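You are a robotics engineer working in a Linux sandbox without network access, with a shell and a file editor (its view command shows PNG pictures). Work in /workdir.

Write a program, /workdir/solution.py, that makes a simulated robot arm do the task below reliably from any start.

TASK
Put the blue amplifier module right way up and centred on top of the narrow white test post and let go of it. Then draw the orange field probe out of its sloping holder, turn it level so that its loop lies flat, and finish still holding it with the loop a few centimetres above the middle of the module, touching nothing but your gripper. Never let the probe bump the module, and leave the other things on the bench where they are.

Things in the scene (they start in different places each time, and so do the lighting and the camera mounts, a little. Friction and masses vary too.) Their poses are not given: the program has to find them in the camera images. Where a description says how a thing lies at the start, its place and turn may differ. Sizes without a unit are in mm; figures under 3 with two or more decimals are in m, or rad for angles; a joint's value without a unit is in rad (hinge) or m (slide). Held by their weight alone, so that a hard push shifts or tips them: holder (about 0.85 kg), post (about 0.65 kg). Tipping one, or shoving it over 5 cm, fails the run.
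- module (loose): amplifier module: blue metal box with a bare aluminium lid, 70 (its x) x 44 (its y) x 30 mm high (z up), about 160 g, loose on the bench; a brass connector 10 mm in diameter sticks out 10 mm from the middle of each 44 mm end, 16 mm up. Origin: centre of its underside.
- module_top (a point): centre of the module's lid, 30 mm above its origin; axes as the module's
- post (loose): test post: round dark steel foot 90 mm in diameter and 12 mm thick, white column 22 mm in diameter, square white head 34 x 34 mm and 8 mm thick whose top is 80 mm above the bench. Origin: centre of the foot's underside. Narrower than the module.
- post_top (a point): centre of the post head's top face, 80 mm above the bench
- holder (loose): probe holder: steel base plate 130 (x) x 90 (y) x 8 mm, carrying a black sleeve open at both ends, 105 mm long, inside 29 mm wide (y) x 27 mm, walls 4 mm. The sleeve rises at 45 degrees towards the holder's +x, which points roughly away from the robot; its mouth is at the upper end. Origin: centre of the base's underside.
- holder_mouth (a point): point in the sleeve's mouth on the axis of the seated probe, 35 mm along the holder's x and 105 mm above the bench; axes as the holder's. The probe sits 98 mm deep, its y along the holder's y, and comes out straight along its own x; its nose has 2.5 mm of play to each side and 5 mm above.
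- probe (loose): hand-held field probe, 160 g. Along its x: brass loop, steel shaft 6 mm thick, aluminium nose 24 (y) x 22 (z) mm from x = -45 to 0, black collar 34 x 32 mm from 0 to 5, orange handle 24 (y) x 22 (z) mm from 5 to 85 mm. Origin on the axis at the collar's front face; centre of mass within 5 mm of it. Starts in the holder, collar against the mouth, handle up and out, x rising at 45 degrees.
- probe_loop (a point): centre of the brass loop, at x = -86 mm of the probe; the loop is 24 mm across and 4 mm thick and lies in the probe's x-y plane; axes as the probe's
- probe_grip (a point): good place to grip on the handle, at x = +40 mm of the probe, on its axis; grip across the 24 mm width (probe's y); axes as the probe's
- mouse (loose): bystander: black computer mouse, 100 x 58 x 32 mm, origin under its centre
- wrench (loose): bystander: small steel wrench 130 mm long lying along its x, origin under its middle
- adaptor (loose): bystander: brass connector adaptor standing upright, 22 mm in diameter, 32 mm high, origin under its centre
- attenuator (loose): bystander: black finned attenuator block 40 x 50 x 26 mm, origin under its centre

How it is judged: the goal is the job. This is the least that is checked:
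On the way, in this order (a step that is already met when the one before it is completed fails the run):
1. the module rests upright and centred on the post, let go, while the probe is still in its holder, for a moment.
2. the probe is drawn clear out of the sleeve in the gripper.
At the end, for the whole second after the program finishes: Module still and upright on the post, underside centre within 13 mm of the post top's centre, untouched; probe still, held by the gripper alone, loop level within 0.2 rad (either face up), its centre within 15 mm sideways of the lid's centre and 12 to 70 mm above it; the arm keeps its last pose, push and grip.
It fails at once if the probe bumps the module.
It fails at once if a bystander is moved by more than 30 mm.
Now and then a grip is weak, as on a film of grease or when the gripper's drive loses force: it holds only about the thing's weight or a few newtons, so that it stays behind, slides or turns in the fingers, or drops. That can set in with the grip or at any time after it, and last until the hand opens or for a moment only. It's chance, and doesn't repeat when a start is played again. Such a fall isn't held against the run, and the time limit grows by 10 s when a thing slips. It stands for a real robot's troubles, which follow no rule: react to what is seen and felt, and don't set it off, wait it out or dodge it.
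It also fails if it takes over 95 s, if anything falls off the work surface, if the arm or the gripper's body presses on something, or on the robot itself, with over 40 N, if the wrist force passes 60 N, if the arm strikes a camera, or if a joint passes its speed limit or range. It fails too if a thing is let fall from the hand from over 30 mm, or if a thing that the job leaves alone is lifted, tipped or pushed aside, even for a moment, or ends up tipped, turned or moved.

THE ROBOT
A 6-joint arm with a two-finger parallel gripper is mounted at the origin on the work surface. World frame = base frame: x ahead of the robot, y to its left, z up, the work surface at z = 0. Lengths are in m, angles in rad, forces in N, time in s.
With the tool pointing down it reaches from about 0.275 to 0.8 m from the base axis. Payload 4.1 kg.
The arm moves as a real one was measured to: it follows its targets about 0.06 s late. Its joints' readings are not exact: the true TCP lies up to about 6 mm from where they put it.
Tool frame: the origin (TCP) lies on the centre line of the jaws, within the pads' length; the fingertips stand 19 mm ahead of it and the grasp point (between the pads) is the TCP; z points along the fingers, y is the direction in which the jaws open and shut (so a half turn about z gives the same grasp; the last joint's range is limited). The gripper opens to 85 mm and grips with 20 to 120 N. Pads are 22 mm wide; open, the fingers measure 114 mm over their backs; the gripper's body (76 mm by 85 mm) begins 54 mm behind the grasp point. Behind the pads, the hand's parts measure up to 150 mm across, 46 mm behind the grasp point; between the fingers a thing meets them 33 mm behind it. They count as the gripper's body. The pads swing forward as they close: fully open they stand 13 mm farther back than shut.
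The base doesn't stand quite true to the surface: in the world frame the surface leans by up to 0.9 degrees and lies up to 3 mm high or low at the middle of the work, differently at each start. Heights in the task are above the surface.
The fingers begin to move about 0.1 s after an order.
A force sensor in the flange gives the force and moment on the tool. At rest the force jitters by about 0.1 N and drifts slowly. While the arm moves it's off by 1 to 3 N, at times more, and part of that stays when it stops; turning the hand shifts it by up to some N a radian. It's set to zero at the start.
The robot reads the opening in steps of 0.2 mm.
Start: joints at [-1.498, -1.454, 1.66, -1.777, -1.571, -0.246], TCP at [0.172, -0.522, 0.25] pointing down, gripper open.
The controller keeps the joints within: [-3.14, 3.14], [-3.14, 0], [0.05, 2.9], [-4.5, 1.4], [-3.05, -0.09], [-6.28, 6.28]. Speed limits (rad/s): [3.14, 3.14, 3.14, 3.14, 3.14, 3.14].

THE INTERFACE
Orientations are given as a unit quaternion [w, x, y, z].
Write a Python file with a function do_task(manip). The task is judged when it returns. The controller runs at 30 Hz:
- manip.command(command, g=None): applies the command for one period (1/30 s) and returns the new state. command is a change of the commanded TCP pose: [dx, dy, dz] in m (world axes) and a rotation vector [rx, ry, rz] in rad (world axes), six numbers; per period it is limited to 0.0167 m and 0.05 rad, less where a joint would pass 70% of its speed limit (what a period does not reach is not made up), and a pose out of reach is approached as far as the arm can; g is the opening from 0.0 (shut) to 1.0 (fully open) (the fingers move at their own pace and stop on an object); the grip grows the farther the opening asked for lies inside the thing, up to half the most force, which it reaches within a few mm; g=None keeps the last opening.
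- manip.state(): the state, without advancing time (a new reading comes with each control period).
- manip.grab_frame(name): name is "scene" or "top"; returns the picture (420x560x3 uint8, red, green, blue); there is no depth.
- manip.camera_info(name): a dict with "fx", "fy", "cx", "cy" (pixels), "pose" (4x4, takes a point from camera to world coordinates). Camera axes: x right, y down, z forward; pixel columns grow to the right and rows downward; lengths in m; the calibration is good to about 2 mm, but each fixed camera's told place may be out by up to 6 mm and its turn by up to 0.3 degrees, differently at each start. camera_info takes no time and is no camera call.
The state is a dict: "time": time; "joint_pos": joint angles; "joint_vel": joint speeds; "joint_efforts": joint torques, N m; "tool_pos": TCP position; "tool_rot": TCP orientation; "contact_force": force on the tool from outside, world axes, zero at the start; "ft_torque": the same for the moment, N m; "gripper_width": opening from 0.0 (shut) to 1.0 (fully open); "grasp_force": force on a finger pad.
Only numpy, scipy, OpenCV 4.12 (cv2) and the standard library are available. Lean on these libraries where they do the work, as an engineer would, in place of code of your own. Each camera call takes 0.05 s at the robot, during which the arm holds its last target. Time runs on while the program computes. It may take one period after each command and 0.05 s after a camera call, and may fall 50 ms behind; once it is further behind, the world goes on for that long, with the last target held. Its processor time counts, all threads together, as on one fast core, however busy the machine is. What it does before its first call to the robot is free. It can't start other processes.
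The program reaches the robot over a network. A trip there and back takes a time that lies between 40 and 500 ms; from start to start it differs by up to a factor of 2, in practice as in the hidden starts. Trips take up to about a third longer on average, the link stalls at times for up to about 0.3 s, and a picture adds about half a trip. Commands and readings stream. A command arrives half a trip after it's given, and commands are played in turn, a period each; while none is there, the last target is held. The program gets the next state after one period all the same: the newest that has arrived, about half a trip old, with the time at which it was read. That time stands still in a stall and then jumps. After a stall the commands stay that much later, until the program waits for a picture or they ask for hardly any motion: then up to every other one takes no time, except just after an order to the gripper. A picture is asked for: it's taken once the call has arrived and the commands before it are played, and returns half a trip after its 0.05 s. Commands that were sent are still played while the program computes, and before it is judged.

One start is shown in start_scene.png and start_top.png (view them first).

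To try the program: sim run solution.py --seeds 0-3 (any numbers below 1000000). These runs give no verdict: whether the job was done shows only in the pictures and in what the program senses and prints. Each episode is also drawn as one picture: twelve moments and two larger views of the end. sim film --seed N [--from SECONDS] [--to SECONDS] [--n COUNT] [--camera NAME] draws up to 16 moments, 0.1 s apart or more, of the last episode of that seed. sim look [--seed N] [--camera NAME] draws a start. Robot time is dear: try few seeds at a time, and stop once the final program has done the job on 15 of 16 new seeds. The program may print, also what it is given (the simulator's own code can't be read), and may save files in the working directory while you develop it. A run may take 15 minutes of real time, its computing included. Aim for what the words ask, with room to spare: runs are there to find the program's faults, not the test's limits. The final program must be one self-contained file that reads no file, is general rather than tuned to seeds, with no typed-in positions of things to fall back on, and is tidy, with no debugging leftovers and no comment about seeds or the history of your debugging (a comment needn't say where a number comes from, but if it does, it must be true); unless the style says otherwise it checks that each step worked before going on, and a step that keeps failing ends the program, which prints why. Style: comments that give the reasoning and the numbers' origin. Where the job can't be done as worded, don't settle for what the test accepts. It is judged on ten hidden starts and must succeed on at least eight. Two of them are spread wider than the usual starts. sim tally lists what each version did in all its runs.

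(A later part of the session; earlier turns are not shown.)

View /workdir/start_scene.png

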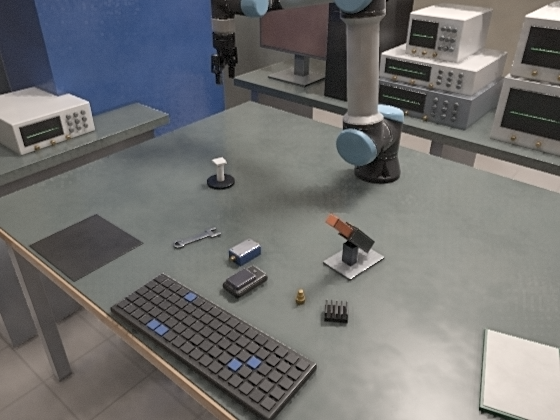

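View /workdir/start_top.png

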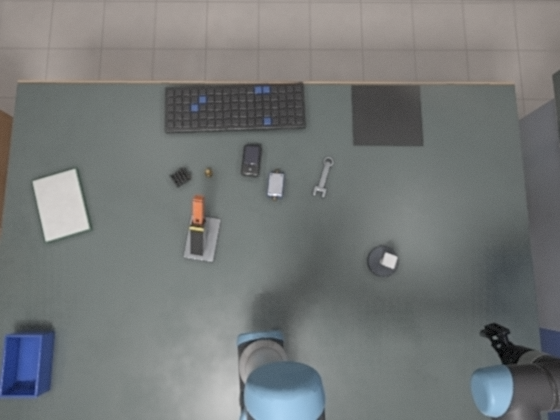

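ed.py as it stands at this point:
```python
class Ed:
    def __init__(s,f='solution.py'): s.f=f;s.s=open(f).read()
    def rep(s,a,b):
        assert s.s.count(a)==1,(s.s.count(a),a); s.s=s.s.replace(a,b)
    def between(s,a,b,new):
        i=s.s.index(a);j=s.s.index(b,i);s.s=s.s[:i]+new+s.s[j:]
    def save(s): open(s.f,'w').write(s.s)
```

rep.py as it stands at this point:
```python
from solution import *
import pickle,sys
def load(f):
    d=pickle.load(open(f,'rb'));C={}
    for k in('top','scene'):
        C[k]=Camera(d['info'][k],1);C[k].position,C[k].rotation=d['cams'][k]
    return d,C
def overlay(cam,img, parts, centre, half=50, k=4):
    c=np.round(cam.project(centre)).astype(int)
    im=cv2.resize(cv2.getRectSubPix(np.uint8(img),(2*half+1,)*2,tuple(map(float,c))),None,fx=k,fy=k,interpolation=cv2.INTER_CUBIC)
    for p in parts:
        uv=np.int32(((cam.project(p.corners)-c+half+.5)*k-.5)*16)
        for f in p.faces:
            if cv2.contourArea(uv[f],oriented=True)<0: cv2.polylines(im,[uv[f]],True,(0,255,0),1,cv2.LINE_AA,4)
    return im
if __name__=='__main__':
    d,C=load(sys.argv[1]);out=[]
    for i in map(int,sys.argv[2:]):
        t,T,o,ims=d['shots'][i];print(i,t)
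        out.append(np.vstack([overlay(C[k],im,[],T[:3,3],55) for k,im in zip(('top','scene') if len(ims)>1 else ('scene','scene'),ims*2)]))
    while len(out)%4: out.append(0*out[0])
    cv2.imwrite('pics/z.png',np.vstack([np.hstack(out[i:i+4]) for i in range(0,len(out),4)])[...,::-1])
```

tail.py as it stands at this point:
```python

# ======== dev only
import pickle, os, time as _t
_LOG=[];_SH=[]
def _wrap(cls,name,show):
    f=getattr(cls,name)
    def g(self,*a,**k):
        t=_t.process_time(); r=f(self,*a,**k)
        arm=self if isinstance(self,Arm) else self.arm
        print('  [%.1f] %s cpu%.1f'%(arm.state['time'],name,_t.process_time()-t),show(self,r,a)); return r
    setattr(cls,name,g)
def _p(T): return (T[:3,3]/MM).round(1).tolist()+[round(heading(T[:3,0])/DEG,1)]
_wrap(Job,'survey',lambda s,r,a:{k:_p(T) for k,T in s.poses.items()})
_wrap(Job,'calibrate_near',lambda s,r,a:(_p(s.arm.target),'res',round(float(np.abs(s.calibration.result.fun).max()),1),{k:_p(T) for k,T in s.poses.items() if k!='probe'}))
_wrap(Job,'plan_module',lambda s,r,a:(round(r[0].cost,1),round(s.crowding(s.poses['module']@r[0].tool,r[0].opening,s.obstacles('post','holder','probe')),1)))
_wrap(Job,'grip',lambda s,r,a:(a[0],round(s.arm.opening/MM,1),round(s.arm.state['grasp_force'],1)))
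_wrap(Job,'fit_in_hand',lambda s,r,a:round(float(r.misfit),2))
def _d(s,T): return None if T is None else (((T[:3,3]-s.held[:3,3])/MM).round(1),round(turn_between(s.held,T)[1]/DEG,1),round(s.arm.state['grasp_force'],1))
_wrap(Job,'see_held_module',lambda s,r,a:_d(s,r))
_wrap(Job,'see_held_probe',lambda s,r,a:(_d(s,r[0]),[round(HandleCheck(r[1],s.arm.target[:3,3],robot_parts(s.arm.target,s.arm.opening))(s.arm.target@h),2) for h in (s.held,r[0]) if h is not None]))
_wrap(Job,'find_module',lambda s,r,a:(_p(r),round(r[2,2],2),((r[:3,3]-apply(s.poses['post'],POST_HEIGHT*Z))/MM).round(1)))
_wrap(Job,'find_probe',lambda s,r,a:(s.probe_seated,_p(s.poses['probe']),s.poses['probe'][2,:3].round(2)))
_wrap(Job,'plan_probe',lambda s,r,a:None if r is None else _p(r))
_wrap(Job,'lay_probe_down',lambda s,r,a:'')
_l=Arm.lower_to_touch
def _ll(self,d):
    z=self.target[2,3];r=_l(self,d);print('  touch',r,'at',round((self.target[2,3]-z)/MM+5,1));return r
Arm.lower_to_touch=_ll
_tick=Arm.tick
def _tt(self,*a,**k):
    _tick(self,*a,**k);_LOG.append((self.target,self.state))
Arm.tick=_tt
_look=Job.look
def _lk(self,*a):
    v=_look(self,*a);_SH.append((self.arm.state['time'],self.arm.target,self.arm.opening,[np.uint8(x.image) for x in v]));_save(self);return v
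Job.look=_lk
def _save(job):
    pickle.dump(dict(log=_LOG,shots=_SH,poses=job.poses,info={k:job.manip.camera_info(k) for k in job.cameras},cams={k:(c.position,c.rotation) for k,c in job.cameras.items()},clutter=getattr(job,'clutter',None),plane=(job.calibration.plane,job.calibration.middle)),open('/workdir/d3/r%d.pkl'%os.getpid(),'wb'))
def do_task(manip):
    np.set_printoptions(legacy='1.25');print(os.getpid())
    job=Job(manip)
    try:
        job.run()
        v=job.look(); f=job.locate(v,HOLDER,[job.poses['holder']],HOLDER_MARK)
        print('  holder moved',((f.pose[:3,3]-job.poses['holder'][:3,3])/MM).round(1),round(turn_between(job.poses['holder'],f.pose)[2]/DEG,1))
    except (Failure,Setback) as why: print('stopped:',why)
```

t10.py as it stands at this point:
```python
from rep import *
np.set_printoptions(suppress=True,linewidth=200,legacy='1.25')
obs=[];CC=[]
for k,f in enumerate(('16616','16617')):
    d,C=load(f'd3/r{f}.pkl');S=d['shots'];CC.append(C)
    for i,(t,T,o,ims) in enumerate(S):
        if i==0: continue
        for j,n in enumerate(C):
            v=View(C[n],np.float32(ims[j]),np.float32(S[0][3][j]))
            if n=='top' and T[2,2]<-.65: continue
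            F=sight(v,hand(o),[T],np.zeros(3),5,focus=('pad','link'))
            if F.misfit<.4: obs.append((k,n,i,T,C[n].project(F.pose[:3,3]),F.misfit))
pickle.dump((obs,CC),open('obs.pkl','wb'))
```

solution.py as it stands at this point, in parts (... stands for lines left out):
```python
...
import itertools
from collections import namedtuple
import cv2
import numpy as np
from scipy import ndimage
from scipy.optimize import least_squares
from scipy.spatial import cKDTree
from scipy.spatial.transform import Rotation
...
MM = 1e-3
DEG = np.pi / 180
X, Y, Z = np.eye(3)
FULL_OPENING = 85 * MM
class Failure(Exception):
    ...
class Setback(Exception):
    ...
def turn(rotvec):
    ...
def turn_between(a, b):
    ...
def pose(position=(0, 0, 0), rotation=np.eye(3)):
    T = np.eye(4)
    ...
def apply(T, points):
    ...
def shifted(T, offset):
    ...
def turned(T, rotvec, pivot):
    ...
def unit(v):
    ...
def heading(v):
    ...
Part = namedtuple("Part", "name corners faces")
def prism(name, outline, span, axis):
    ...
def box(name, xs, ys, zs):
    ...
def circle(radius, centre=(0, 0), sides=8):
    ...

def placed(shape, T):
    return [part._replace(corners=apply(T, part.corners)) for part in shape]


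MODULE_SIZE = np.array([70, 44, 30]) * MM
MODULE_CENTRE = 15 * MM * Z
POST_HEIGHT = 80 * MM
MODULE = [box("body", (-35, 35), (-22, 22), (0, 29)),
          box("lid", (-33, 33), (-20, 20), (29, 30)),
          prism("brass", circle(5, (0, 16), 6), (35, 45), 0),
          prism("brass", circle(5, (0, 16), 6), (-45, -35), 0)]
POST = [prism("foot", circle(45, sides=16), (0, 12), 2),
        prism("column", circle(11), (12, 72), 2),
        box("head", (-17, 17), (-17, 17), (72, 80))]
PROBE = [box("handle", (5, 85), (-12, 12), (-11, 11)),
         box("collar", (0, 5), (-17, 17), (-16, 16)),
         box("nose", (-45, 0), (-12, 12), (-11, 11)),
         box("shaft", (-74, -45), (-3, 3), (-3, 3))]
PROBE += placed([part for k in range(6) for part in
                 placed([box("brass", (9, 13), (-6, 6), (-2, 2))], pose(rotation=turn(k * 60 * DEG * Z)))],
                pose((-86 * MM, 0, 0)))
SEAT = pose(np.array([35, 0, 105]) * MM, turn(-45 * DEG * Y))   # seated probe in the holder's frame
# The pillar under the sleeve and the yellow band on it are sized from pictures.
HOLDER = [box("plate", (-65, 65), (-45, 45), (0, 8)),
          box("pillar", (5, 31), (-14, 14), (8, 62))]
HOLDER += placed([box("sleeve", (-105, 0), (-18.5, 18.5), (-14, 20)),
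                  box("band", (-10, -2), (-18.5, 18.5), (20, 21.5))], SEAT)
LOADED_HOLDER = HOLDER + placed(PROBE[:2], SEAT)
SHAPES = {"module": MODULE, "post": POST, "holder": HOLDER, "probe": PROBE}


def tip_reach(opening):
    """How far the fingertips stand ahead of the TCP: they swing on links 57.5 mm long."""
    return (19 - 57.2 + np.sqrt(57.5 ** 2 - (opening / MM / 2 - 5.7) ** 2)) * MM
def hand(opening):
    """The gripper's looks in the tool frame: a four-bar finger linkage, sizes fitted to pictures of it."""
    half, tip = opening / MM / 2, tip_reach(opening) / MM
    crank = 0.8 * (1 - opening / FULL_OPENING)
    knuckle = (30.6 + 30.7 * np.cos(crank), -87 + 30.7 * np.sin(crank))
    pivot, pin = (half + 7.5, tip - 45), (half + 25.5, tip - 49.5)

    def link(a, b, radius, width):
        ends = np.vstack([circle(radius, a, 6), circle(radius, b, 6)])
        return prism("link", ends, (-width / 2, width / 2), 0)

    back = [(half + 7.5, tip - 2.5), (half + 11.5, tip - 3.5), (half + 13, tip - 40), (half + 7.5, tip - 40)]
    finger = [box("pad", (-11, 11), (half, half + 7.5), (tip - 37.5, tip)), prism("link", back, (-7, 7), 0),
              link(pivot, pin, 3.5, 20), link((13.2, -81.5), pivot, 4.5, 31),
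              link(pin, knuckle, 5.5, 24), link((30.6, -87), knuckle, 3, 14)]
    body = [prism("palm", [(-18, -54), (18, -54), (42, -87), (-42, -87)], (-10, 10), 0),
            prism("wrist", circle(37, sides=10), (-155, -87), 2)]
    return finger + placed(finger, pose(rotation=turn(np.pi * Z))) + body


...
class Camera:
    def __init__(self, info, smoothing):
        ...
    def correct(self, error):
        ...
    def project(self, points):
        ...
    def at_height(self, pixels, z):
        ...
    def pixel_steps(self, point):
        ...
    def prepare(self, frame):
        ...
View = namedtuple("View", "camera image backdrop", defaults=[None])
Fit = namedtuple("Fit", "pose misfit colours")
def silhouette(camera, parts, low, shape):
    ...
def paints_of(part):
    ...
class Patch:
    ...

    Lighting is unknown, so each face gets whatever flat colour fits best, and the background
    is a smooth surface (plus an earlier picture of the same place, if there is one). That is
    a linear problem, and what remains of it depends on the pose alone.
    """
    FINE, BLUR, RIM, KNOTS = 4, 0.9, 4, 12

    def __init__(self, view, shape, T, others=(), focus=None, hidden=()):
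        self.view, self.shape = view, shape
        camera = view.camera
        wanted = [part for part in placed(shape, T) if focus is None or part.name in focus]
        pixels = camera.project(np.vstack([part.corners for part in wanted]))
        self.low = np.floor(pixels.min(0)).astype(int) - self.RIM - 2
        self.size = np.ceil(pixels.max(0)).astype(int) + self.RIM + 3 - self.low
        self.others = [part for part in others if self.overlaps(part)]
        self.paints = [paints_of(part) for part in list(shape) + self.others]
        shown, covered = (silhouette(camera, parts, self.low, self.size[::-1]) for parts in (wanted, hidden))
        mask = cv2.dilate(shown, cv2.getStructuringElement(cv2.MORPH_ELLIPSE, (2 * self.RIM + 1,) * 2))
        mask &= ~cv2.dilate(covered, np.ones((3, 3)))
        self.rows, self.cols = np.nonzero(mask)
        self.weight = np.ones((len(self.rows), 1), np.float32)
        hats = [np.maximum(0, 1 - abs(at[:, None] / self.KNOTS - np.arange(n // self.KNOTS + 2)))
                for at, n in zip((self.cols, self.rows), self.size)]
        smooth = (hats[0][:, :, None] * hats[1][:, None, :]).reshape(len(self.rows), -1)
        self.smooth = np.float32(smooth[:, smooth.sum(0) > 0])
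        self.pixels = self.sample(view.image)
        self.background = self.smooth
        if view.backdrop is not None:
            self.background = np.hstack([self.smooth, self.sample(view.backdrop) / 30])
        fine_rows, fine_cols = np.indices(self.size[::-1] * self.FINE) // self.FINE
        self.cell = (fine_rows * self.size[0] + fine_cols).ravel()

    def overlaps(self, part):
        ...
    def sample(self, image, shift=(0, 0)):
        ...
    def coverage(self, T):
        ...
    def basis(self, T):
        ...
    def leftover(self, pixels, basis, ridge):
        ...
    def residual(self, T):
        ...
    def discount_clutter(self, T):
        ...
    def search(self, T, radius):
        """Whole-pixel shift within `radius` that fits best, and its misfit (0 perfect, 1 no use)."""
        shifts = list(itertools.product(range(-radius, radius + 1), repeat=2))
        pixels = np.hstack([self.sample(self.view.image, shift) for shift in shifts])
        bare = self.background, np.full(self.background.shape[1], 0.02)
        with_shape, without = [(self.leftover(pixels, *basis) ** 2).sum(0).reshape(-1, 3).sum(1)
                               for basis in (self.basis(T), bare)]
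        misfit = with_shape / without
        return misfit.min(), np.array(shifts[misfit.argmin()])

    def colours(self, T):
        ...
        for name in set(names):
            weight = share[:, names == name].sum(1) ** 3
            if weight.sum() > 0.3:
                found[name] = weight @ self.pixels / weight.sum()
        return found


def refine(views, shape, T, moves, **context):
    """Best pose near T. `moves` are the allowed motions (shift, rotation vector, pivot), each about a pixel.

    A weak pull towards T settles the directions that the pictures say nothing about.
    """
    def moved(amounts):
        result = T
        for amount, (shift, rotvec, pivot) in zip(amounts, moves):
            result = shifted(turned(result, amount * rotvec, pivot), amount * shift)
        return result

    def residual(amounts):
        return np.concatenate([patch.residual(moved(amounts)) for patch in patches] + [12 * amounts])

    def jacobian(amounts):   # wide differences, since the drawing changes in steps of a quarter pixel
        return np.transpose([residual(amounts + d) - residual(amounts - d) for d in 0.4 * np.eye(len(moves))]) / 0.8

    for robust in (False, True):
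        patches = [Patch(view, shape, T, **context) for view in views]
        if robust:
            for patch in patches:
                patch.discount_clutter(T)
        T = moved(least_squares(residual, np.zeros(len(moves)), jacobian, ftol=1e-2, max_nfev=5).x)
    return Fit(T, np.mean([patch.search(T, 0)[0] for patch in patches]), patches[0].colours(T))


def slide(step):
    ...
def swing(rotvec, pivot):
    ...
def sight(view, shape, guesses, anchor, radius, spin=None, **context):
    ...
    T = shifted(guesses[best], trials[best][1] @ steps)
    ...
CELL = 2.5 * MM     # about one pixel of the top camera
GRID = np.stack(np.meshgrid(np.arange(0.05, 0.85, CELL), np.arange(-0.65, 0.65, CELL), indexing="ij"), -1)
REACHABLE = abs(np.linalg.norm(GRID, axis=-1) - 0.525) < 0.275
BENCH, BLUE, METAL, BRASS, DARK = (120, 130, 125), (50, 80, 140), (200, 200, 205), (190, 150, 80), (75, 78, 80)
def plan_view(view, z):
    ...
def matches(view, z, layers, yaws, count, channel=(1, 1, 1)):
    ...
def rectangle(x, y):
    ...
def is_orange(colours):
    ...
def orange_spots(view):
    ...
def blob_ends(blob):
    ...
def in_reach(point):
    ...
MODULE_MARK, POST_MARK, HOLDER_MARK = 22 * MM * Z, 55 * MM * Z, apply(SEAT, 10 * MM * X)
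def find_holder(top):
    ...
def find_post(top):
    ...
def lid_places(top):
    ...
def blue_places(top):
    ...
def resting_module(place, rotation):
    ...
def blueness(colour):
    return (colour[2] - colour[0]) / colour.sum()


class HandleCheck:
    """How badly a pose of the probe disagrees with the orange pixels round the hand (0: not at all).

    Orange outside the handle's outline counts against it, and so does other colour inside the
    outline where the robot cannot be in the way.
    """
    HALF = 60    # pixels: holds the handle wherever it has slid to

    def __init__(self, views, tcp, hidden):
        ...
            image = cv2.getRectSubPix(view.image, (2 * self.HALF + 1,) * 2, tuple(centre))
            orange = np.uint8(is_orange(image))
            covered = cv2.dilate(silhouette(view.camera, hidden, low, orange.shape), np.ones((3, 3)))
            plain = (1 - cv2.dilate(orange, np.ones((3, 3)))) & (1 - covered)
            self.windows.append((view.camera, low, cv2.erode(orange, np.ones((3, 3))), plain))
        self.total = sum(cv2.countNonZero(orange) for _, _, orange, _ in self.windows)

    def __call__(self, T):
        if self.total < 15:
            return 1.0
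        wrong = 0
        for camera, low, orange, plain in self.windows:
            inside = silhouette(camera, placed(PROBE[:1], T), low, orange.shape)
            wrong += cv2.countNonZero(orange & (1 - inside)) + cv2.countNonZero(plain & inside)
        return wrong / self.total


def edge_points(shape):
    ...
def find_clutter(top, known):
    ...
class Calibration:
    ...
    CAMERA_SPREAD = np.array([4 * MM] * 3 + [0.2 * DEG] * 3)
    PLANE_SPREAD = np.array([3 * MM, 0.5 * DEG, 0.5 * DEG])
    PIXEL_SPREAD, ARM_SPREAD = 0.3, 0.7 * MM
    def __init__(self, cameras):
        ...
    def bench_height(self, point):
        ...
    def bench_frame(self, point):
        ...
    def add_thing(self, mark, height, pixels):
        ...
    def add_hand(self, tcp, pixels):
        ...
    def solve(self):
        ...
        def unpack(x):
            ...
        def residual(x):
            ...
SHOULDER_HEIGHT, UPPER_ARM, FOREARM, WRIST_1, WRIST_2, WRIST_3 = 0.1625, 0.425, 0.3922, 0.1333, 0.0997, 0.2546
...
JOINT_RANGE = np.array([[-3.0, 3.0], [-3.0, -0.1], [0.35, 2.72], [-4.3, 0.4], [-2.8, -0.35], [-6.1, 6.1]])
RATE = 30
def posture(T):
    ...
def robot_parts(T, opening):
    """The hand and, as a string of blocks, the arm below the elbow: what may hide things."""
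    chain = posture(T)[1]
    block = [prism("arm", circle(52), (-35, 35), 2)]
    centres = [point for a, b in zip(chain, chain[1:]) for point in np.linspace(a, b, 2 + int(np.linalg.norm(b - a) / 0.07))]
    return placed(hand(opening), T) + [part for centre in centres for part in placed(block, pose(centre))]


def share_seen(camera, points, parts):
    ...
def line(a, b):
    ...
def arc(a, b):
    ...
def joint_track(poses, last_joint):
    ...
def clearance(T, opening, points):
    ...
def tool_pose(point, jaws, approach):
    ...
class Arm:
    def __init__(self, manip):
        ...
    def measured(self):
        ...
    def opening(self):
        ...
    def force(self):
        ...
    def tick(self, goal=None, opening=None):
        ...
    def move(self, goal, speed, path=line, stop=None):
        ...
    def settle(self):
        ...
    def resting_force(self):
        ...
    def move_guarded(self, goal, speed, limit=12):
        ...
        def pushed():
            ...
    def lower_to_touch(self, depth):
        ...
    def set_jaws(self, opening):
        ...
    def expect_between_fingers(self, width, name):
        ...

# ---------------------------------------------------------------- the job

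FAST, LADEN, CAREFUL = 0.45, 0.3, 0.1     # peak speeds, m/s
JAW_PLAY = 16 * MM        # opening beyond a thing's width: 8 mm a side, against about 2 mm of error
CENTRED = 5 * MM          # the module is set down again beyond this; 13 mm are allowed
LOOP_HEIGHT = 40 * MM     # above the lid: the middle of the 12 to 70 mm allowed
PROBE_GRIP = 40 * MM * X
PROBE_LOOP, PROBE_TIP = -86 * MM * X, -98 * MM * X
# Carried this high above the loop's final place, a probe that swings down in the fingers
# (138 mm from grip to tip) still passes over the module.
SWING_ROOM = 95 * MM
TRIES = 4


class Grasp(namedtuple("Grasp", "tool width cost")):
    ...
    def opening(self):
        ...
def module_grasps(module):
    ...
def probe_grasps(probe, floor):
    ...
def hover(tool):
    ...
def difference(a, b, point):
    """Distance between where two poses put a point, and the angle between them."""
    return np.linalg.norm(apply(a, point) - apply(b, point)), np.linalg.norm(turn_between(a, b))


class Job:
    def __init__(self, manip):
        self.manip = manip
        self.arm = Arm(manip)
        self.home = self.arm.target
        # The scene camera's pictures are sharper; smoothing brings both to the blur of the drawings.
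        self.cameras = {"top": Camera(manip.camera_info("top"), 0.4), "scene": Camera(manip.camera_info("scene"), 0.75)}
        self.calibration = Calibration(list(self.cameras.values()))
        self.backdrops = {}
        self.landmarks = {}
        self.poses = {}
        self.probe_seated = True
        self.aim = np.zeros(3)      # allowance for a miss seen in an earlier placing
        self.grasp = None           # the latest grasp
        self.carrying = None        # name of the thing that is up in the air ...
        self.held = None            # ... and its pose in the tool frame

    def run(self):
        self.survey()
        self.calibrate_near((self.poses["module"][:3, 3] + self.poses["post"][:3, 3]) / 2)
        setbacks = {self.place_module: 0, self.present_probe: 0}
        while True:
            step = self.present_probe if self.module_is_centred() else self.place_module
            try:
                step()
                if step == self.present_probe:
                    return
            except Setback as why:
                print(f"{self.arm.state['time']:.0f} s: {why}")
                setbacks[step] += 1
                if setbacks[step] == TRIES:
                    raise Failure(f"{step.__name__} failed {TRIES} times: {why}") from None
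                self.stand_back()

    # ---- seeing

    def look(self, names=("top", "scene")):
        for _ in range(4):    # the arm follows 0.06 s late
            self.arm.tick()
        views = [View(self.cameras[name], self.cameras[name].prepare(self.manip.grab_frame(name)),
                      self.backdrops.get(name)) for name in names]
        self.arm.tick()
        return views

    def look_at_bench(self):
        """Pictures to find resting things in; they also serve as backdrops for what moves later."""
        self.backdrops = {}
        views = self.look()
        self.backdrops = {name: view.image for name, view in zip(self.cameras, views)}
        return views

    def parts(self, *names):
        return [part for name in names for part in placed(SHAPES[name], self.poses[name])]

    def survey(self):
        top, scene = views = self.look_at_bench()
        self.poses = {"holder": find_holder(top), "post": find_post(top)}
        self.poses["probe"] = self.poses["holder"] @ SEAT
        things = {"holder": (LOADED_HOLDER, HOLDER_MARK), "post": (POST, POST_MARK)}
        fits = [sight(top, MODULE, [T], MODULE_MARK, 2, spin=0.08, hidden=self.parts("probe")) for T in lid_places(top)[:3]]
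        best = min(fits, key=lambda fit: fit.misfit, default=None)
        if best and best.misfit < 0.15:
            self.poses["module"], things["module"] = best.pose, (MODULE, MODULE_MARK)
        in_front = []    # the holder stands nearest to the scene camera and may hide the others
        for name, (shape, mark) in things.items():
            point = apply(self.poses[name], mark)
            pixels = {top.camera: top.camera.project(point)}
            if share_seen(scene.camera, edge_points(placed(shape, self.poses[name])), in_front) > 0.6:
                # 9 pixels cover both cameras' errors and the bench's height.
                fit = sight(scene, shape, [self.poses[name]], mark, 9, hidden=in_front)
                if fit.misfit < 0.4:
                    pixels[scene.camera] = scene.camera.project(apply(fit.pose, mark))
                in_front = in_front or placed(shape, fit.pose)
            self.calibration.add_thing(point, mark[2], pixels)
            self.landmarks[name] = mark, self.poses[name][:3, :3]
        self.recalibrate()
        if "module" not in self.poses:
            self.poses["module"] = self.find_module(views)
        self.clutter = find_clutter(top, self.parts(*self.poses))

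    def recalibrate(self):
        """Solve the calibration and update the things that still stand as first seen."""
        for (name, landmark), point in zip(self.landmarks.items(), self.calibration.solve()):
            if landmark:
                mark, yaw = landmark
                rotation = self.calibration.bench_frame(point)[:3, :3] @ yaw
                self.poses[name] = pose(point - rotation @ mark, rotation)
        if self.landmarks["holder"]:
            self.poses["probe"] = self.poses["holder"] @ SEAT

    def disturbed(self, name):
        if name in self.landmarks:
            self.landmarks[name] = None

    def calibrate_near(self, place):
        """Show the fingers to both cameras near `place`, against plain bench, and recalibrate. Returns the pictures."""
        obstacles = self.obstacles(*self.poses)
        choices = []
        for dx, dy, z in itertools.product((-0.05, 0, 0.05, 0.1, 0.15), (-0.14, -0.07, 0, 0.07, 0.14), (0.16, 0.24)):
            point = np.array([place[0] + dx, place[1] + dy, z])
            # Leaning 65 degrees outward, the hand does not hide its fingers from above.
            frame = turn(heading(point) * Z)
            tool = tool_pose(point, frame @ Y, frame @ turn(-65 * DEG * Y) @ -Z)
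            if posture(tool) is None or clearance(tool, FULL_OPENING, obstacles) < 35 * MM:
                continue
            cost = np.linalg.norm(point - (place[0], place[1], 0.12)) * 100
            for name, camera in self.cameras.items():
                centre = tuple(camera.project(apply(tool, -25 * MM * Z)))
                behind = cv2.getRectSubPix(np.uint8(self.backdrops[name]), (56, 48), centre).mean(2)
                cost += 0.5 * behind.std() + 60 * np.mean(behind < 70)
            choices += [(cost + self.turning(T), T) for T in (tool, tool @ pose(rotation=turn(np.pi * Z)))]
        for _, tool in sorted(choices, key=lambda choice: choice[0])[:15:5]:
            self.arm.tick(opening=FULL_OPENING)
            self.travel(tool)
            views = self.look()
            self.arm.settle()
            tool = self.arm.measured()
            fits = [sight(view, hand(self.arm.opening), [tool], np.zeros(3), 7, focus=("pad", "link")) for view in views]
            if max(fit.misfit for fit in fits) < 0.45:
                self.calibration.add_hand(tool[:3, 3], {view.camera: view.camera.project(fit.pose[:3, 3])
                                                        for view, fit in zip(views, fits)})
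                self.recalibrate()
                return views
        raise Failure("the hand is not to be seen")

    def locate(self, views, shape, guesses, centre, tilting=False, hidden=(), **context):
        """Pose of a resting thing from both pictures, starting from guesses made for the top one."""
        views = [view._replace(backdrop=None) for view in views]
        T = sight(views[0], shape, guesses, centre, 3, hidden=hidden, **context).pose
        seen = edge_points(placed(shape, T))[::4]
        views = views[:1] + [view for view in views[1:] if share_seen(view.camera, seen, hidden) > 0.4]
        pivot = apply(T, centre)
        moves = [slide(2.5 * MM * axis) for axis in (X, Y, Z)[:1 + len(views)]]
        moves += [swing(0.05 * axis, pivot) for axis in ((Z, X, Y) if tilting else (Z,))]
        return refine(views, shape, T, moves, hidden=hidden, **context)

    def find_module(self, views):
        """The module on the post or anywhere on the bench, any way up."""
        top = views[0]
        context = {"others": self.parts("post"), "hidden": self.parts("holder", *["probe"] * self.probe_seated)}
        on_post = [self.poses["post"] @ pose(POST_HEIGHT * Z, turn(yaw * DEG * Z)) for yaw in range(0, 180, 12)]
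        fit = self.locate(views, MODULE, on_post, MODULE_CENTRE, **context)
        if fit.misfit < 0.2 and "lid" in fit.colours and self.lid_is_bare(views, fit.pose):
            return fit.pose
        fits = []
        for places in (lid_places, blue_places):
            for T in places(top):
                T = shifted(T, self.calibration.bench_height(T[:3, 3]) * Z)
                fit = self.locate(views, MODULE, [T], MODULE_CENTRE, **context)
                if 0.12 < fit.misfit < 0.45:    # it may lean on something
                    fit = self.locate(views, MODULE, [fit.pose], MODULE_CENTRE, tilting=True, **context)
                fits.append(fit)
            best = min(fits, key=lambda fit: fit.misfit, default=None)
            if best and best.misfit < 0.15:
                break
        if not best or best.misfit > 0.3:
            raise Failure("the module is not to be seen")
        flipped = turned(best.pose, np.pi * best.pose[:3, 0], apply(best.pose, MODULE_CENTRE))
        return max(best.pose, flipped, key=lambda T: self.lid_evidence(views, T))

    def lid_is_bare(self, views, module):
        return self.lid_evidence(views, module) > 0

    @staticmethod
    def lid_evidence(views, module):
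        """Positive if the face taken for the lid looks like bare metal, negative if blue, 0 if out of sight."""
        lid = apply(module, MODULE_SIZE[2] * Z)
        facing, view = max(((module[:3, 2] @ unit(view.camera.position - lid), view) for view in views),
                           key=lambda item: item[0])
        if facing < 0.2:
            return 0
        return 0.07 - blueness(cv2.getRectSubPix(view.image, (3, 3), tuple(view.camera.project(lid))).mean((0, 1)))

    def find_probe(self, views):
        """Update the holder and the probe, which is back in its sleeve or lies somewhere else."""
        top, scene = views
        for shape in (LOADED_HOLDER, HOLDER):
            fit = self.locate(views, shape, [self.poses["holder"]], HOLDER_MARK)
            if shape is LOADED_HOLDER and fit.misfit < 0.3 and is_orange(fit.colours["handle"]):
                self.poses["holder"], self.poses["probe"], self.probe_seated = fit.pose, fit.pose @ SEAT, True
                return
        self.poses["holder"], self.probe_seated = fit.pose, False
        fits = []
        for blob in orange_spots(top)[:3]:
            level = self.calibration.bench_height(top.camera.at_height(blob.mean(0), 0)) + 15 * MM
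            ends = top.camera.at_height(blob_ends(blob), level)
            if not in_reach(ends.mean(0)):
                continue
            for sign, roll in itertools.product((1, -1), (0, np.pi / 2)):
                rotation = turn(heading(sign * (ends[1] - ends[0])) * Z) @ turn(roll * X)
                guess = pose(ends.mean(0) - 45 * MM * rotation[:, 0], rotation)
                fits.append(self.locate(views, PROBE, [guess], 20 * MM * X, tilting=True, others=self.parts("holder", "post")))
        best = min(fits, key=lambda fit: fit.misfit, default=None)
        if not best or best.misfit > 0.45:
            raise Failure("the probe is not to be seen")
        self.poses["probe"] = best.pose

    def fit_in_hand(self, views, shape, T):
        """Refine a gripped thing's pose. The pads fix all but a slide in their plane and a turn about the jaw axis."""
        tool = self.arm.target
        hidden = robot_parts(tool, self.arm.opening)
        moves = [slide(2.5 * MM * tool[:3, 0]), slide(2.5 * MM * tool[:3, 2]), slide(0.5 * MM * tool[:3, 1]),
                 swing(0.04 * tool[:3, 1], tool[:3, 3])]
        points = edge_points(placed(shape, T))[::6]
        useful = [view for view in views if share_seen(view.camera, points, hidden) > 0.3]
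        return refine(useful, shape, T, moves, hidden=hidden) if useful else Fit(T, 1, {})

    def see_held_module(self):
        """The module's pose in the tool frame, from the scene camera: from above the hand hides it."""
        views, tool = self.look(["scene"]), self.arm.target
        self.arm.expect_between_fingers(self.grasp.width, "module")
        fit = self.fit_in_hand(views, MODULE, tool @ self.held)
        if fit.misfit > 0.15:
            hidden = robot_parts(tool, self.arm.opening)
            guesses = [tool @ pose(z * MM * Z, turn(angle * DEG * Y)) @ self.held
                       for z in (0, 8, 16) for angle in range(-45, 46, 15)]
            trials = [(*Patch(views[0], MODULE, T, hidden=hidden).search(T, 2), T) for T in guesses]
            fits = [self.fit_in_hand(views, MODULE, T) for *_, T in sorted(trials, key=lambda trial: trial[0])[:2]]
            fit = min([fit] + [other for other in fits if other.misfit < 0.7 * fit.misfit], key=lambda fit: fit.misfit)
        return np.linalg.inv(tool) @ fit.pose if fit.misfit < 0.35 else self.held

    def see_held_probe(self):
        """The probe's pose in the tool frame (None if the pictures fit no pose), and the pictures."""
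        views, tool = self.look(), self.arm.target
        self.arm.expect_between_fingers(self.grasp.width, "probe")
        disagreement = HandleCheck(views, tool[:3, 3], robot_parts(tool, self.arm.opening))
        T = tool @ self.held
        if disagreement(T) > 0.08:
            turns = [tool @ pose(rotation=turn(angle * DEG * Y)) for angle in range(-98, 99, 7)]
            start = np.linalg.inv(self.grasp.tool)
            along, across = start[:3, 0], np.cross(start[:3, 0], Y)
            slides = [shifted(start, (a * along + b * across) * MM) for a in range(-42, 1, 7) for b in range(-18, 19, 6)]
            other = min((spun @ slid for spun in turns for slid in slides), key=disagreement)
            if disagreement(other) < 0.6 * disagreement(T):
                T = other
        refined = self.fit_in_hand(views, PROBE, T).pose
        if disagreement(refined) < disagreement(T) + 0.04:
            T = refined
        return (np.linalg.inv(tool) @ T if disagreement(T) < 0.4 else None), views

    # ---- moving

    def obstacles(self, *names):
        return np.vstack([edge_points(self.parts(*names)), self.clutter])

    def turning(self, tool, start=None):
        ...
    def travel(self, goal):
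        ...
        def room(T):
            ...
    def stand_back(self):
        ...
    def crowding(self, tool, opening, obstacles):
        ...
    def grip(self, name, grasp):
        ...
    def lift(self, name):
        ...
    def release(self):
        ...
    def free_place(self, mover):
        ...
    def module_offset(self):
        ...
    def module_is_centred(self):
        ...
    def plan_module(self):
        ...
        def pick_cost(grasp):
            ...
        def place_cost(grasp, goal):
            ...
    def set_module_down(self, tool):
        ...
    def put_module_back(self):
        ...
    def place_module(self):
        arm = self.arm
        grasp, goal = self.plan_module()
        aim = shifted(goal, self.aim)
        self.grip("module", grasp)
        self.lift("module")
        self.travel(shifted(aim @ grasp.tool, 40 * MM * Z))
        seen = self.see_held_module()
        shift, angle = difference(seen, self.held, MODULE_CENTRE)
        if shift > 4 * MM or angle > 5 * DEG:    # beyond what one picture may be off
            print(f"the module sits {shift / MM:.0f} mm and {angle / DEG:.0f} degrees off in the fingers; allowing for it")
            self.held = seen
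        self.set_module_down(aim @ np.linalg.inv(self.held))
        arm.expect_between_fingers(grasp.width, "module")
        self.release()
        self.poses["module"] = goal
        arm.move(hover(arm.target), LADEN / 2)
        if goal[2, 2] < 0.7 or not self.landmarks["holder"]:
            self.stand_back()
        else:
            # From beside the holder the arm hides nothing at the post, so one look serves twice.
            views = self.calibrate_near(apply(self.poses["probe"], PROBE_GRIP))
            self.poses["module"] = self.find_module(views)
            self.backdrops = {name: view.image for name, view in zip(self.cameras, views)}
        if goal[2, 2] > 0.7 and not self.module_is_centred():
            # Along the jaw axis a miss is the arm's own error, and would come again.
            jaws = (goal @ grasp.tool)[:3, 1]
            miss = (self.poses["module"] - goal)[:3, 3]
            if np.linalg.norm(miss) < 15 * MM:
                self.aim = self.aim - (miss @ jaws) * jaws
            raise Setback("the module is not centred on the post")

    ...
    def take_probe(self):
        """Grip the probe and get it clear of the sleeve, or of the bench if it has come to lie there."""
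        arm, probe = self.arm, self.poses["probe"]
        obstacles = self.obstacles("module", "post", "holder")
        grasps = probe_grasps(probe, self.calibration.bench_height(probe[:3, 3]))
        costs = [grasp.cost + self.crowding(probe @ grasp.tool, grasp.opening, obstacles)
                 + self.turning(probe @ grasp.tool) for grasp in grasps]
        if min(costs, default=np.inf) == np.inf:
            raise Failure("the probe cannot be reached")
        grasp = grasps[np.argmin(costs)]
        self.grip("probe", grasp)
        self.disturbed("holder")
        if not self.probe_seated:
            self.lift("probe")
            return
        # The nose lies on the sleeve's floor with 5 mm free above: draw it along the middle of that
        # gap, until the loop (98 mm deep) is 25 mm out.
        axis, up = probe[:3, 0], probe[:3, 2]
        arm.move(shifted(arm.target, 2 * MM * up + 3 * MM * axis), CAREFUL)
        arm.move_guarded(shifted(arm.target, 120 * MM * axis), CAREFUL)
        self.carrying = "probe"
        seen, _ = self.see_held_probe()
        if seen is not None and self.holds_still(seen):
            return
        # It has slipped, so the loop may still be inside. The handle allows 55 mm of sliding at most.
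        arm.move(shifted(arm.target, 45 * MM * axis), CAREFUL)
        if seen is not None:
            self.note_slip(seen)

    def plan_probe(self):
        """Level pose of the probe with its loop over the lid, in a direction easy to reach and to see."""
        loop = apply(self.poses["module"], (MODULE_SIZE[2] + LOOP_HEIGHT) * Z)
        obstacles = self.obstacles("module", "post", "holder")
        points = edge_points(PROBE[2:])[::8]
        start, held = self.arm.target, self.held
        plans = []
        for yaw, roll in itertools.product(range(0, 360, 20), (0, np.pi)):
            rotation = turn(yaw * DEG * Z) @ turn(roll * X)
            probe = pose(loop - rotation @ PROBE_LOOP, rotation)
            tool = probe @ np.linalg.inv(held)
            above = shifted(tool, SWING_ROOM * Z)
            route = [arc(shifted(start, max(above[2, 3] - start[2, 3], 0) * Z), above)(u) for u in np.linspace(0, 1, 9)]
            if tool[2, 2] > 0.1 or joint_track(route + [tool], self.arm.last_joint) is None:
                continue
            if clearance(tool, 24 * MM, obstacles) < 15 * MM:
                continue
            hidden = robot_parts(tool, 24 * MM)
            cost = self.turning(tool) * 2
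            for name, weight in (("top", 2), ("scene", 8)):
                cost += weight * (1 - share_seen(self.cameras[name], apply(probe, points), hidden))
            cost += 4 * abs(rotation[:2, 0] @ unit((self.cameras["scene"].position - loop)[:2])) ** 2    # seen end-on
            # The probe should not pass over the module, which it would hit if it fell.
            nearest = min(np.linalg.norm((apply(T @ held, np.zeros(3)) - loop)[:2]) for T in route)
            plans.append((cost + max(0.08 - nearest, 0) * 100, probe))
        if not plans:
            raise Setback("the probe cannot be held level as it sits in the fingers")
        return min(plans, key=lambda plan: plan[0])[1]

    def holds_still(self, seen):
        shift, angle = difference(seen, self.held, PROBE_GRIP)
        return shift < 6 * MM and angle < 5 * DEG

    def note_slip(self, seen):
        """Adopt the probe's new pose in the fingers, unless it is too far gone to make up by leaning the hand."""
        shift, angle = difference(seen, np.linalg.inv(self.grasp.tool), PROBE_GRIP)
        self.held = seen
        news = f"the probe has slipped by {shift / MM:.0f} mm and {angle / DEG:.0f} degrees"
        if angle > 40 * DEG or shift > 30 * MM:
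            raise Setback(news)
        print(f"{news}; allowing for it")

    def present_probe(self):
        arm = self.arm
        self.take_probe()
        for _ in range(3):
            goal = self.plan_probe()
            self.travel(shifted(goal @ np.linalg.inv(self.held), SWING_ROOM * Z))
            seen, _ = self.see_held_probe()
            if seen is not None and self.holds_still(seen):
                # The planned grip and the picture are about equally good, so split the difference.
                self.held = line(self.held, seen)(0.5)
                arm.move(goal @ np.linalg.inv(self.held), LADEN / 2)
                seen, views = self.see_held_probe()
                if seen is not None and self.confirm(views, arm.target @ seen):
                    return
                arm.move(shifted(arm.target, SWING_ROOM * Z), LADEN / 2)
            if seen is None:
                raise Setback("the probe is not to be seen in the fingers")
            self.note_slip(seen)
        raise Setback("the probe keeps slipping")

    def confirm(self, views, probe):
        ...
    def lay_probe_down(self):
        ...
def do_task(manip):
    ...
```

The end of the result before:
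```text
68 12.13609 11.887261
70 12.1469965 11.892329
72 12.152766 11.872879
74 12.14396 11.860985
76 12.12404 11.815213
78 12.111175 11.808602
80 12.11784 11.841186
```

```bash
cd /workdir; python3 - <<'E'
from ed import Ed
e=Ed()
e.between('PROBE = [box("handle"','SEAT = ','''HANDLE = [box("handle", (5, 85), (-12, 12), (-11, 11))]
# The dark ring near the handle's end, the pillar under the sleeve and the yellow band on the
# sleeve are sized from pictures.
PROBE_REAR = [box(name, span, (-12, 12), (-11, 11))
              for name, span in (("handle", (5, 77)), ("ring", (77, 81)), ("handle", (81, 85)))]
PROBE_REAR += [box("collar", (0, 5), (-17, 17), (-16, 16))]
PROBE_FRONT = [box("nose", (-45, 0), (-12, 12), (-11, 11)), box("shaft", (-74, -45), (-3, 3), (-3, 3))]
PROBE_FRONT += [part for k in range(6) for part in
                placed([box("brass", (8.5, 12), (-6, 6), (-2, 2))], pose(PROBE_LOOP, turn(k * 60 * DEG * Z)))]
PROBE = PROBE_REAR + PROBE_FRONT
''')
e.rep("# The pillar under the sleeve and the yellow band on it are sized from pictures.\n","")
e.rep("PROBE_GRIP = 40 * MM * X\nPROBE_LOOP, PROBE_TIP = -86 * MM * X, -98 * MM * X\n","")
e.rep("POST_HEIGHT = 80 * MM\n","POST_HEIGHT = 80 * MM\nPROBE_GRIP, PROBE_LOOP, PROBE_TIP = 40 * MM * X, -86 * MM * X, -98 * MM * X\n\n")
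e.rep("placed(PROBE[:2], SEAT)","placed(PROBE_REAR, SEAT)");e.rep("placed(PROBE[:1], T)","placed(HANDLE, T)");e.rep("edge_points(PROBE[2:])","edge_points(PROBE_FRONT)")
e.rep('''    return finger + placed(finger, pose(rotation=turn(np.pi * Z))) + body
''','''    # Pictures of the hand in many attitudes agree best with the whole drawing set 2 mm back.
    return placed(finger + placed(finger, pose(rotation=turn(np.pi * Z))) + body, pose(-2 * MM * Z))
''')
e.rep('''focus=None, hidden=()):
        self.view''','''focus=None, hidden=(), also=()):
        """`others` are drawn too but stay put; `hidden` parts' pixels are left out; the patch
        covers the parts named in `focus` (default: all), at T and at the poses in `also`."""
        self.view''')
e.rep("for part in placed(shape, T) if focus is None or part.name in focus]","for at in (T, *also) for part in placed(shape, at) if focus is None or part.name in focus]")
e.between("    Orange outside the handle's outline","    def __call__",'''    Orange outside the handle's outline counts against it, unless it was there before, and so do
    pixels inside the outline with no red in them, where the robot cannot be in the way.
    """
    HALF = 50    # pixels: holds the handle wherever it has slid to

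    def __init__(self, views, tcp, hidden):
        self.windows = []
        square = np.ones((3, 3))
        for view in views:
            centre = np.round(view.camera.project(tcp))
            low = centre - self.HALF
            image, before = (cv2.getRectSubPix(picture, (2 * self.HALF + 1,) * 2, tuple(centre))
                             for picture in (view.image, view.backdrop))
            orange = np.uint8(is_orange(image) & (abs(image - before).max(2) > 20))
            reddish = np.uint8(image[..., 0] > 1.12 * image[..., 1])
            excused = cv2.dilate(reddish | silhouette(view.camera, hidden, low, orange.shape), square)
            self.windows.append((view.camera, low, cv2.erode(orange, square), 1 - excused))
        self.total = 20 + sum(cv2.countNonZero(orange) for _, _, orange, _ in self.windows)

''')
e.rep('''        if self.total < 15:
            return 1.0
''','')
e.rep("circle(52), (-35, 35), 2)]","circle(65), (-45, 45), 2)]")
e.between("    def fit_in_hand","    # ---- moving",'''    def fit_in_hand(self, views, shape, guesses):
        """Pose of the gripped thing: as believed, unless one of the guesses leads to a clearly better fit.

        The pads fix all but a slide in their plane and a turn about the jaw axis.
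        """
        tool = self.arm.target
        believed = tool @ self.held
        context = {"hidden": robot_parts(tool, self.arm.opening),
                   "others": self.parts("post", *["module"] * (shape is PROBE))}
        moves = [slide(2.5 * MM * tool[:3, 0]), slide(2.5 * MM * tool[:3, 2]), slide(0.5 * MM * tool[:3, 1]),
                 swing(0.03 * tool[:3, 1], tool[:3, 3])]
        points = edge_points(placed(shape, guesses[0]))[::8]
        views = [view for view in views if share_seen(view.camera, points, context["hidden"]) > 0.25]
        if not views:
            return believed
        patches = [Patch(view, shape, believed, also=guesses[::5], **context) for view in views]

        def error(T):
            return sum(np.sum(patch.residual(T) ** 2) for patch in patches)

        best = refine(views, shape, believed, moves, **context).pose
        guess = min(guesses, key=error)
        if error(guess) < 1.3 * error(best):
            other = refine(views, shape, guess, moves, **context).pose
            if error(other) < 0.9 * error(best):
                best = other
        return best

    def see_held_module(self):
        """The module's pose in the tool frame, from the scene camera: from above the hand hides it."""
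        views, tool = self.look(["scene"]), self.arm.target
        self.arm.expect_between_fingers(self.grasp.width, "module")
        guesses = [tool @ pose((x * MM, 0, z * MM), turn(angle * DEG * Y)) @ self.held
                   for x in (0, -7, 7) for z in (0, 6, 12, 18) for angle in range(-48, 49, 12)]
        return np.linalg.inv(tool) @ self.fit_in_hand(views, MODULE, guesses)

    def see_held_probe(self, finely=True):
        """The probe's pose in the tool frame (None if the pictures fit no pose), and the pictures.

        The orange handle gives it roughly; the shaft and loop, on their long lever, give it finely.
        """
        views, tool = self.look(), self.arm.target
        self.arm.expect_between_fingers(self.grasp.width, "probe")

        def variants(held, angles, slides, drops):
            along, across = held[:3, 0], np.cross(held[:3, 0], Y)
            turns = [tool @ pose(rotation=turn(angle * DEG * Y)) for angle in angles]
            moved = [shifted(held, (a * along + b * across) * MM) for a in slides for b in drops]
            return [spun @ slid for spun in turns for slid in moved]

        disagreement = HandleCheck(views, tool[:3, 3], robot_parts(tool, self.arm.opening))
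        T = tool @ self.held
        if disagreement(T) > 0.06:
            other = min(variants(np.linalg.inv(self.grasp.tool), range(-98, 99, 7), range(-42, 8, 7), range(-18, 19, 6)),
                        key=disagreement)
            if disagreement(other) < 0.5 * disagreement(T):
                T = other
        if finely:
            T = self.fit_in_hand(views, PROBE, variants(np.linalg.inv(tool) @ T, range(-15, 16, 3), (0, -5, 5), (0, -4, 4)))
        return (np.linalg.inv(tool) @ T if disagreement(T) < 0.4 else None), views

''')
e.between("        seen, _ = self.see_held_probe()\n        if seen is not None and self.holds_still(seen):\n            return","        # It has slipped, so",'''        seen, _ = self.see_held_probe(finely=False)
        if seen is not None and self.holds_still(seen, 10 * MM, 15 * DEG):
            return
''')
e.rep('''    def holds_still(self, seen):
        shift, angle = difference(seen, self.held, PROBE_GRIP)
        return shift < 6 * MM and angle < 5 * DEG''','''    def holds_still(self, seen, most_shift=8 * MM, most_angle=5 * DEG):
        shift, angle = difference(seen, self.held, PROBE_GRIP)
        return shift < most_shift and angle < most_angle''')
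e.rep('''                # The planned grip and the picture are about equally good, so split the difference.
                self.held = line(self.held, seen)(0.5)
''','''                self.held = seen
''')
e.rep('''            self.backdrops = {name: view.image for name, view in zip(self.cameras, views)}
        if goal''','''        if goal''')
e.rep("def calibrate_near(self, place):","def calibrate_near(self, place, keep_in_sight=None):")
e.rep('''            choices += [(cost''','''            if keep_in_sight is not None:    # the arm comes from the base, on the right of the hand
                cost += 400 * max(0.55 - (heading(point) - heading(keep_in_sight)), 0)
            choices += [(cost''')
e.rep("self.calibrate_near(apply(self.poses[\"probe\"], PROBE_GRIP))","self.calibrate_near(apply(self.poses[\"probe\"], PROBE_GRIP), keep_in_sight=goal[:3, 3])")
e.save()
t=Ed('tail.py')
t.between("_wrap(Job,'fit_in_hand'","def _d(","")
t.save()
E
cat > t13.py <<'E'
from rep import *
import time,types
np.set_printoptions(suppress=True,linewidth=200,legacy='1.25')
rng=np.random.default_rng(0)
for f,idx in(('11791',(2,4,5,7)),('11793',(2,4,5,7)),('11795',(2,6,7,9)),('11792',(2,4,5,6)),('7250',(2,4,5,6)),('7254',(2,4,5,6))):
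    d,C=load(f'd3/r{f}.pkl');S=d['shots']
    for i in idx:
        t,T,o,ims=S[i]
        j=Job.__new__(Job);j.poses=d['poses'];j.arm=types.SimpleNamespace(target=T,opening=o,expect_between_fingers=lambda *a:0)
        views=[View(C[n],np.float32(im),np.float32(S[0][3][n=='scene'])) for n,im in zip(('top','scene')[-len(ims):],ims)]
        j.look=lambda *a:views
        if i==2: g=Grasp(tool_pose((0,0,.0259),Y,-Z),.044,0)
        else:
            Tl=S[-1][1];sg=np.sign((Tl[:3,3]-d['poses']['post'][:3,3])@Tl[:3,0]);g=Grasp(tool_pose(PROBE_GRIP,-sg*Y,-Z),.024,0)
        H=np.linalg.inv(g.tool);r=[]
        for (x,z,a) in ((0,0,0),(0,0,7),(4,-3,-14),(-3,-8,30),(15,0,0) if i!=2 else (0,-10,0),(0,-5,-60) if i!=2 else (0,-5,-36)):
            j.held=pose(rotation=turn(a*DEG*Y))@shifted(H,(abs(x)*H[:3,0]+z*Z)*MM);j.grasp=g._replace(tool=np.linalg.inv(j.held));t0=time.time()
            s=j.see_held_module() if i==2 else j.see_held_probe(i!=idx[1])[0]
            r.append('None' if s is None else '%5.1f %5.1f %5.1f (%.1fs)'%(*((apply(s,PROBE_GRIP*(i!=2))-apply(H,PROBE_GRIP*(i!=2)))/MM)[::2],turn_between(H,s)[1]/DEG,time.time()-t0))
        print(f,i,' | '.join(r))
E
OMP_NUM_THREADS=1 python3 t13.py
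```

```text
11791 2  -6.1   2.7  -2.8 (0.4s) |  -5.4   1.7  -0.8 (0.4s) |  -6.4   2.1  -3.8 (0.4s) |  -5.5   1.2  -3.0 (0.4s) |  -6.3   2.3  -2.6 (0.5s) |  -5.7   3.0  -2.1 (0.4s)
11791 4   0.0   0.0   0.0 (0.0s) |   0.0   0.0   7.0 (0.0s) |  -2.6   3.3   7.0 (0.3s) |   3.2  -1.7  -5.0 (0.3s) |   1.0  -0.0   0.0 (0.3s) |   0.1   1.0   3.0 (0.3s)
11791 5  -3.4   3.6   0.9 (0.9s) |  -3.4   3.3   0.9 (0.9s) |  -3.5   3.4   0.9 (0.9s) |  -3.4   3.4   1.0 (1.0s) |  -3.5   4.5   0.8 (0.9s) |  -3.4   3.2   0.8 (0.9s)
11791 7  -4.0   3.7   1.2 (0.9s) |  -4.0   4.1   1.2 (1.1s) |  -4.0   4.1   0.7 (1.0s) |  -4.1   4.8   0.3 (1.1s) |  -4.0   4.5   0.9 (1.1s) |  -4.0   4.4   1.1 (1.1s)
11793 2   0.5   0.3   0.2 (0.4s) |   1.4   1.3   0.3 (0.3s) |   1.2   1.3  -0.2 (0.3s) |   1.2   1.1   0.5 (0.4s) |   0.8   0.6   0.5 (0.3s) |   1.4   1.2   0.4 (0.4s)
11793 4  -0.0   0.0  -0.0 (0.0s) |  -0.0  -0.0   7.0 (0.0s) |  -2.6   3.3   7.0 (0.3s) |  -3.3   4.6   9.0 (0.3s) |   1.0  -0.1   7.0 (0.3s) |   0.1   1.0   3.0 (0.3s)
11793 5  -1.3   2.1   8.9 (0.8s) |  -1.3   2.2   8.7 (0.8s) |  -1.3   2.3   8.7 (0.9s) |  -1.4   1.9   8.8 (0.9s) |  -1.3   1.9   8.8 (0.9s) |  -1.3   2.2   8.8 (1.0s)
Traceback (most recent call last):
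  File "/workdir/t13.py", line 18, in <module>
    s=j.see_held_module() if i==2 else j.see_held_probe(i!=idx[1])[0]
                                       ~~~~~~~~~~~~~~~~^^^^^^^^^^^
  File "/workdir/solution.py", line 1115, in see_held_probe
    T = self.fit_in_hand(views, PROBE, variants(np.linalg.inv(tool) @ T, range(-15, 16, 3), (0, -5, 5), (0, -4, 4)))
  File "/workdir/solution.py", line 1077, in fit_in_hand
    best = refine(views, shape, believed, moves, **context).pose
           ~~~~~~^^^^^^^^^^^^^^^^^^^^^^^^^^^^^^^^^^^^^^^^^^
  File "/workdir/solution.py", line 341, in refine
    patches = [Patch(view, shape, T, **context) for view in views]
               ~~~~~^^^^^^^^^^^^^^^^^^^^^^^^^^^
  File "/workdir/solution.py", line 240, in __init__
    smooth = (hats[0][:, :, None] * hats[1][:, None, :]).reshape(len(self.rows), -1)
ValueError: cannot reshape array of size 0 into shape (0,newaxis)
```

```bash
cd /workdir; python3 - <<'E'
from ed import Ed
e=Ed()
e.rep(".reshape(len(self.rows), -1)",".reshape(-1, hats[0].shape[1] * hats[1].shape[1])")
e.rep('''        patches = [Patch(view, shape, T, **context) for view in views]
        if robust:''','''        patches = patches_in(views, shape, T, **context)
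        if not patches:
            return Fit(T, 1.0, {})
        if robust:''')
e.rep('''def refine(views''','''def patches_in(views, shape, T, **context):
    patches = [Patch(view, shape, T, **context) for view in views]
    return [patch for patch in patches if patch.usable]


def refine(views''')
e.rep("        self.weight = np.ones(","        self.usable = len(self.rows) > 80    # else the colours alone would explain them\n        self.weight = np.ones(")
e.rep('''        shifts = list(itertools''','''        if not self.usable:
            return 1.0, np.zeros(2)
        shifts = list(itertools''')
e.rep("placed(shape, guesses[0]))[::8]","placed(shape, guesses[len(guesses) // 2]))[::8]")
e.rep('''        if not views:
            return believed
        patches = [Patch(view, shape, believed, also=guesses[::5], **context) for view in views]
''','''        patches = patches_in(views, shape, believed, also=guesses[::5], **context)
''')
e.save()
E
OMP_NUM_THREADS=1 python3 t13.py | tail -17; wc -l solution.py; grep -nE "^\s*(def|class) " solution.py | awk '{print $3}' | cut -d'(' -f1 | sort | uniq -d
```

```text
11793 7  -1.7   0.6   9.2 (1.8s) |  -1.8   0.8   8.9 (1.8s) |  -1.8   0.9   9.0 (1.8s) |  -1.8   1.2   8.9 (1.7s) |  -1.7   0.9   9.1 (1.9s) |  -1.7   0.9   9.1 (1.6s)
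11795 2  -1.9   2.0   1.5 (0.4s) |  -1.2   1.5   4.0 (0.4s) |  -2.5   1.2  -0.0 (0.4s) |  -1.1   1.6   4.3 (0.4s) |  -2.2   1.8   0.7 (0.4s) |  -1.8   2.0   1.3 (0.4s)
11795 6  -0.0  -0.0   0.0 (0.0s) |  -7.0  -0.0   0.0 (0.3s) |  -3.0   3.0   0.0 (0.3s) |  -3.8  -2.3  -5.0 (0.3s) |  -6.0  -0.0   0.0 (0.3s) |  -6.9   1.4   3.0 (0.3s)
11795 7  -2.3   0.3   0.8 (1.6s) |  -2.3   0.5   0.7 (1.6s) |  -2.3   0.4   1.1 (1.5s) |  -2.4   1.1   0.3 (1.7s) |  -2.3   0.4   0.7 (1.4s) |  -2.4   0.7   0.4 (1.5s)
11795 9  -3.2   0.9   0.8 (0.8s) |  -3.2  -1.1   2.8 (0.8s) |  -3.2   0.4   1.1 (1.0s) |  -3.1   0.7   0.6 (1.7s) |  -2.9  -2.1   3.6 (1.4s) |  -3.1  -0.1   1.5 (1.6s)
11792 2   0.0   0.1  -0.0 (0.5s) |   0.9   3.2   1.1 (0.3s) |  -0.8   0.2  -0.7 (0.4s) |   0.8   2.8   1.3 (0.4s) |  -0.3   0.2   0.7 (0.4s) |   0.5   0.7   0.9 (0.4s)
11792 4  -0.0   0.0   0.0 (0.0s) |  -0.0  -0.0   0.0 (0.3s) |  -4.3   2.5  -7.0 (0.4s) |  -3.1  -1.9   2.0 (0.3s) |  -1.0  -0.0   0.0 (0.3s) |  -0.1   1.0  -4.0 (0.3s)
11792 5   2.0  -0.8  -1.7 (1.6s) |   2.1  -0.4  -1.8 (1.5s) |   2.4  -2.3   0.1 (1.8s) |   2.1  -0.1  -1.7 (1.5s) |   2.4  -2.1   0.1 (1.9s) |   2.1  -0.2  -1.7 (1.9s)
11792 6   2.3   0.5  -2.1 (1.8s) |   2.2   0.7  -2.1 (2.1s) |   2.2   0.6  -2.1 (2.1s) |   2.2   0.7  -2.1 (1.9s) |   2.1   0.6  -2.1 (3.0s) |   2.2   0.4  -2.1 (2.2s)
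7250 2   1.3   3.0   1.4 (0.3s) |   1.1   2.9   1.8 (0.3s) |   1.0   2.7   1.5 (0.4s) |   1.0   2.5   1.6 (0.4s) |   0.9   2.6   1.5 (0.4s) |   0.9   2.4   1.4 (0.4s)
7250 4  -0.0   0.0   0.0 (0.0s) |  -7.0  -0.0   0.0 (0.3s) |  -3.0   3.0   0.0 (0.3s) |  -3.8  -2.3  -5.0 (0.3s) |  -6.0  -0.0   0.0 (0.3s) |  -7.1   0.5  -4.0 (0.3s)
7250 5  -4.4   2.5   0.1 (1.4s) |  -4.5   2.3   0.1 (2.0s) |  -4.4   2.6   0.2 (1.6s) |  -4.5   2.4  -0.0 (1.9s) |  -4.5   2.3   0.2 (1.7s) |  -4.5   2.5   0.3 (1.6s)
7250 6  -5.2   1.7   0.6 (1.8s) |  -5.2   1.5   0.9 (2.0s) |  -5.2   1.9   0.5 (1.6s) |  -5.2   2.1   0.2 (1.6s) |  -5.3   1.8   0.5 (1.7s) |  -5.3   1.9   0.3 (1.5s)
7254 2  -1.0   2.5   0.5 (0.3s) |  -0.8   2.9   0.8 (0.3s) |  -1.2   2.7  -0.4 (0.4s) |  -1.3   2.6  -0.5 (0.4s) |  -1.1   2.7  -0.5 (0.4s) |  -1.0   3.0  -0.1 (0.4s)
7254 4   0.0  -0.0   0.0 (0.0s) |   0.0   0.0   7.0 (0.0s) |  -3.0   3.0   0.0 (0.3s) |   3.1   3.9   2.0 (0.3s) |   1.0  -0.0   0.0 (0.3s) |   0.1   1.0   3.0 (0.3s)
7254 5  -2.1   2.4  -0.0 (1.5s) |  -2.3   3.2   0.6 (1.5s) |  -2.3   2.9   0.1 (1.4s) |  -2.2   2.7   0.1 (1.6s) |  -2.2   2.7   0.1 (1.6s) |  -2.1   2.7   0.1 (1.4s)
7254 6  -2.6   1.7   0.1 (1.7s) |  -2.7   1.1   0.3 (1.8s) |  -2.6   1.7  -0.2 (1.8s) |  -2.6   1.4  -0.3 (1.8s) |  -2.7   1.8  -0.0 (1.7s) |  -2.6   1.5  -0.1 (1.7s)
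1436 solution.py

__init__
b):
opening
residual
shape,
```

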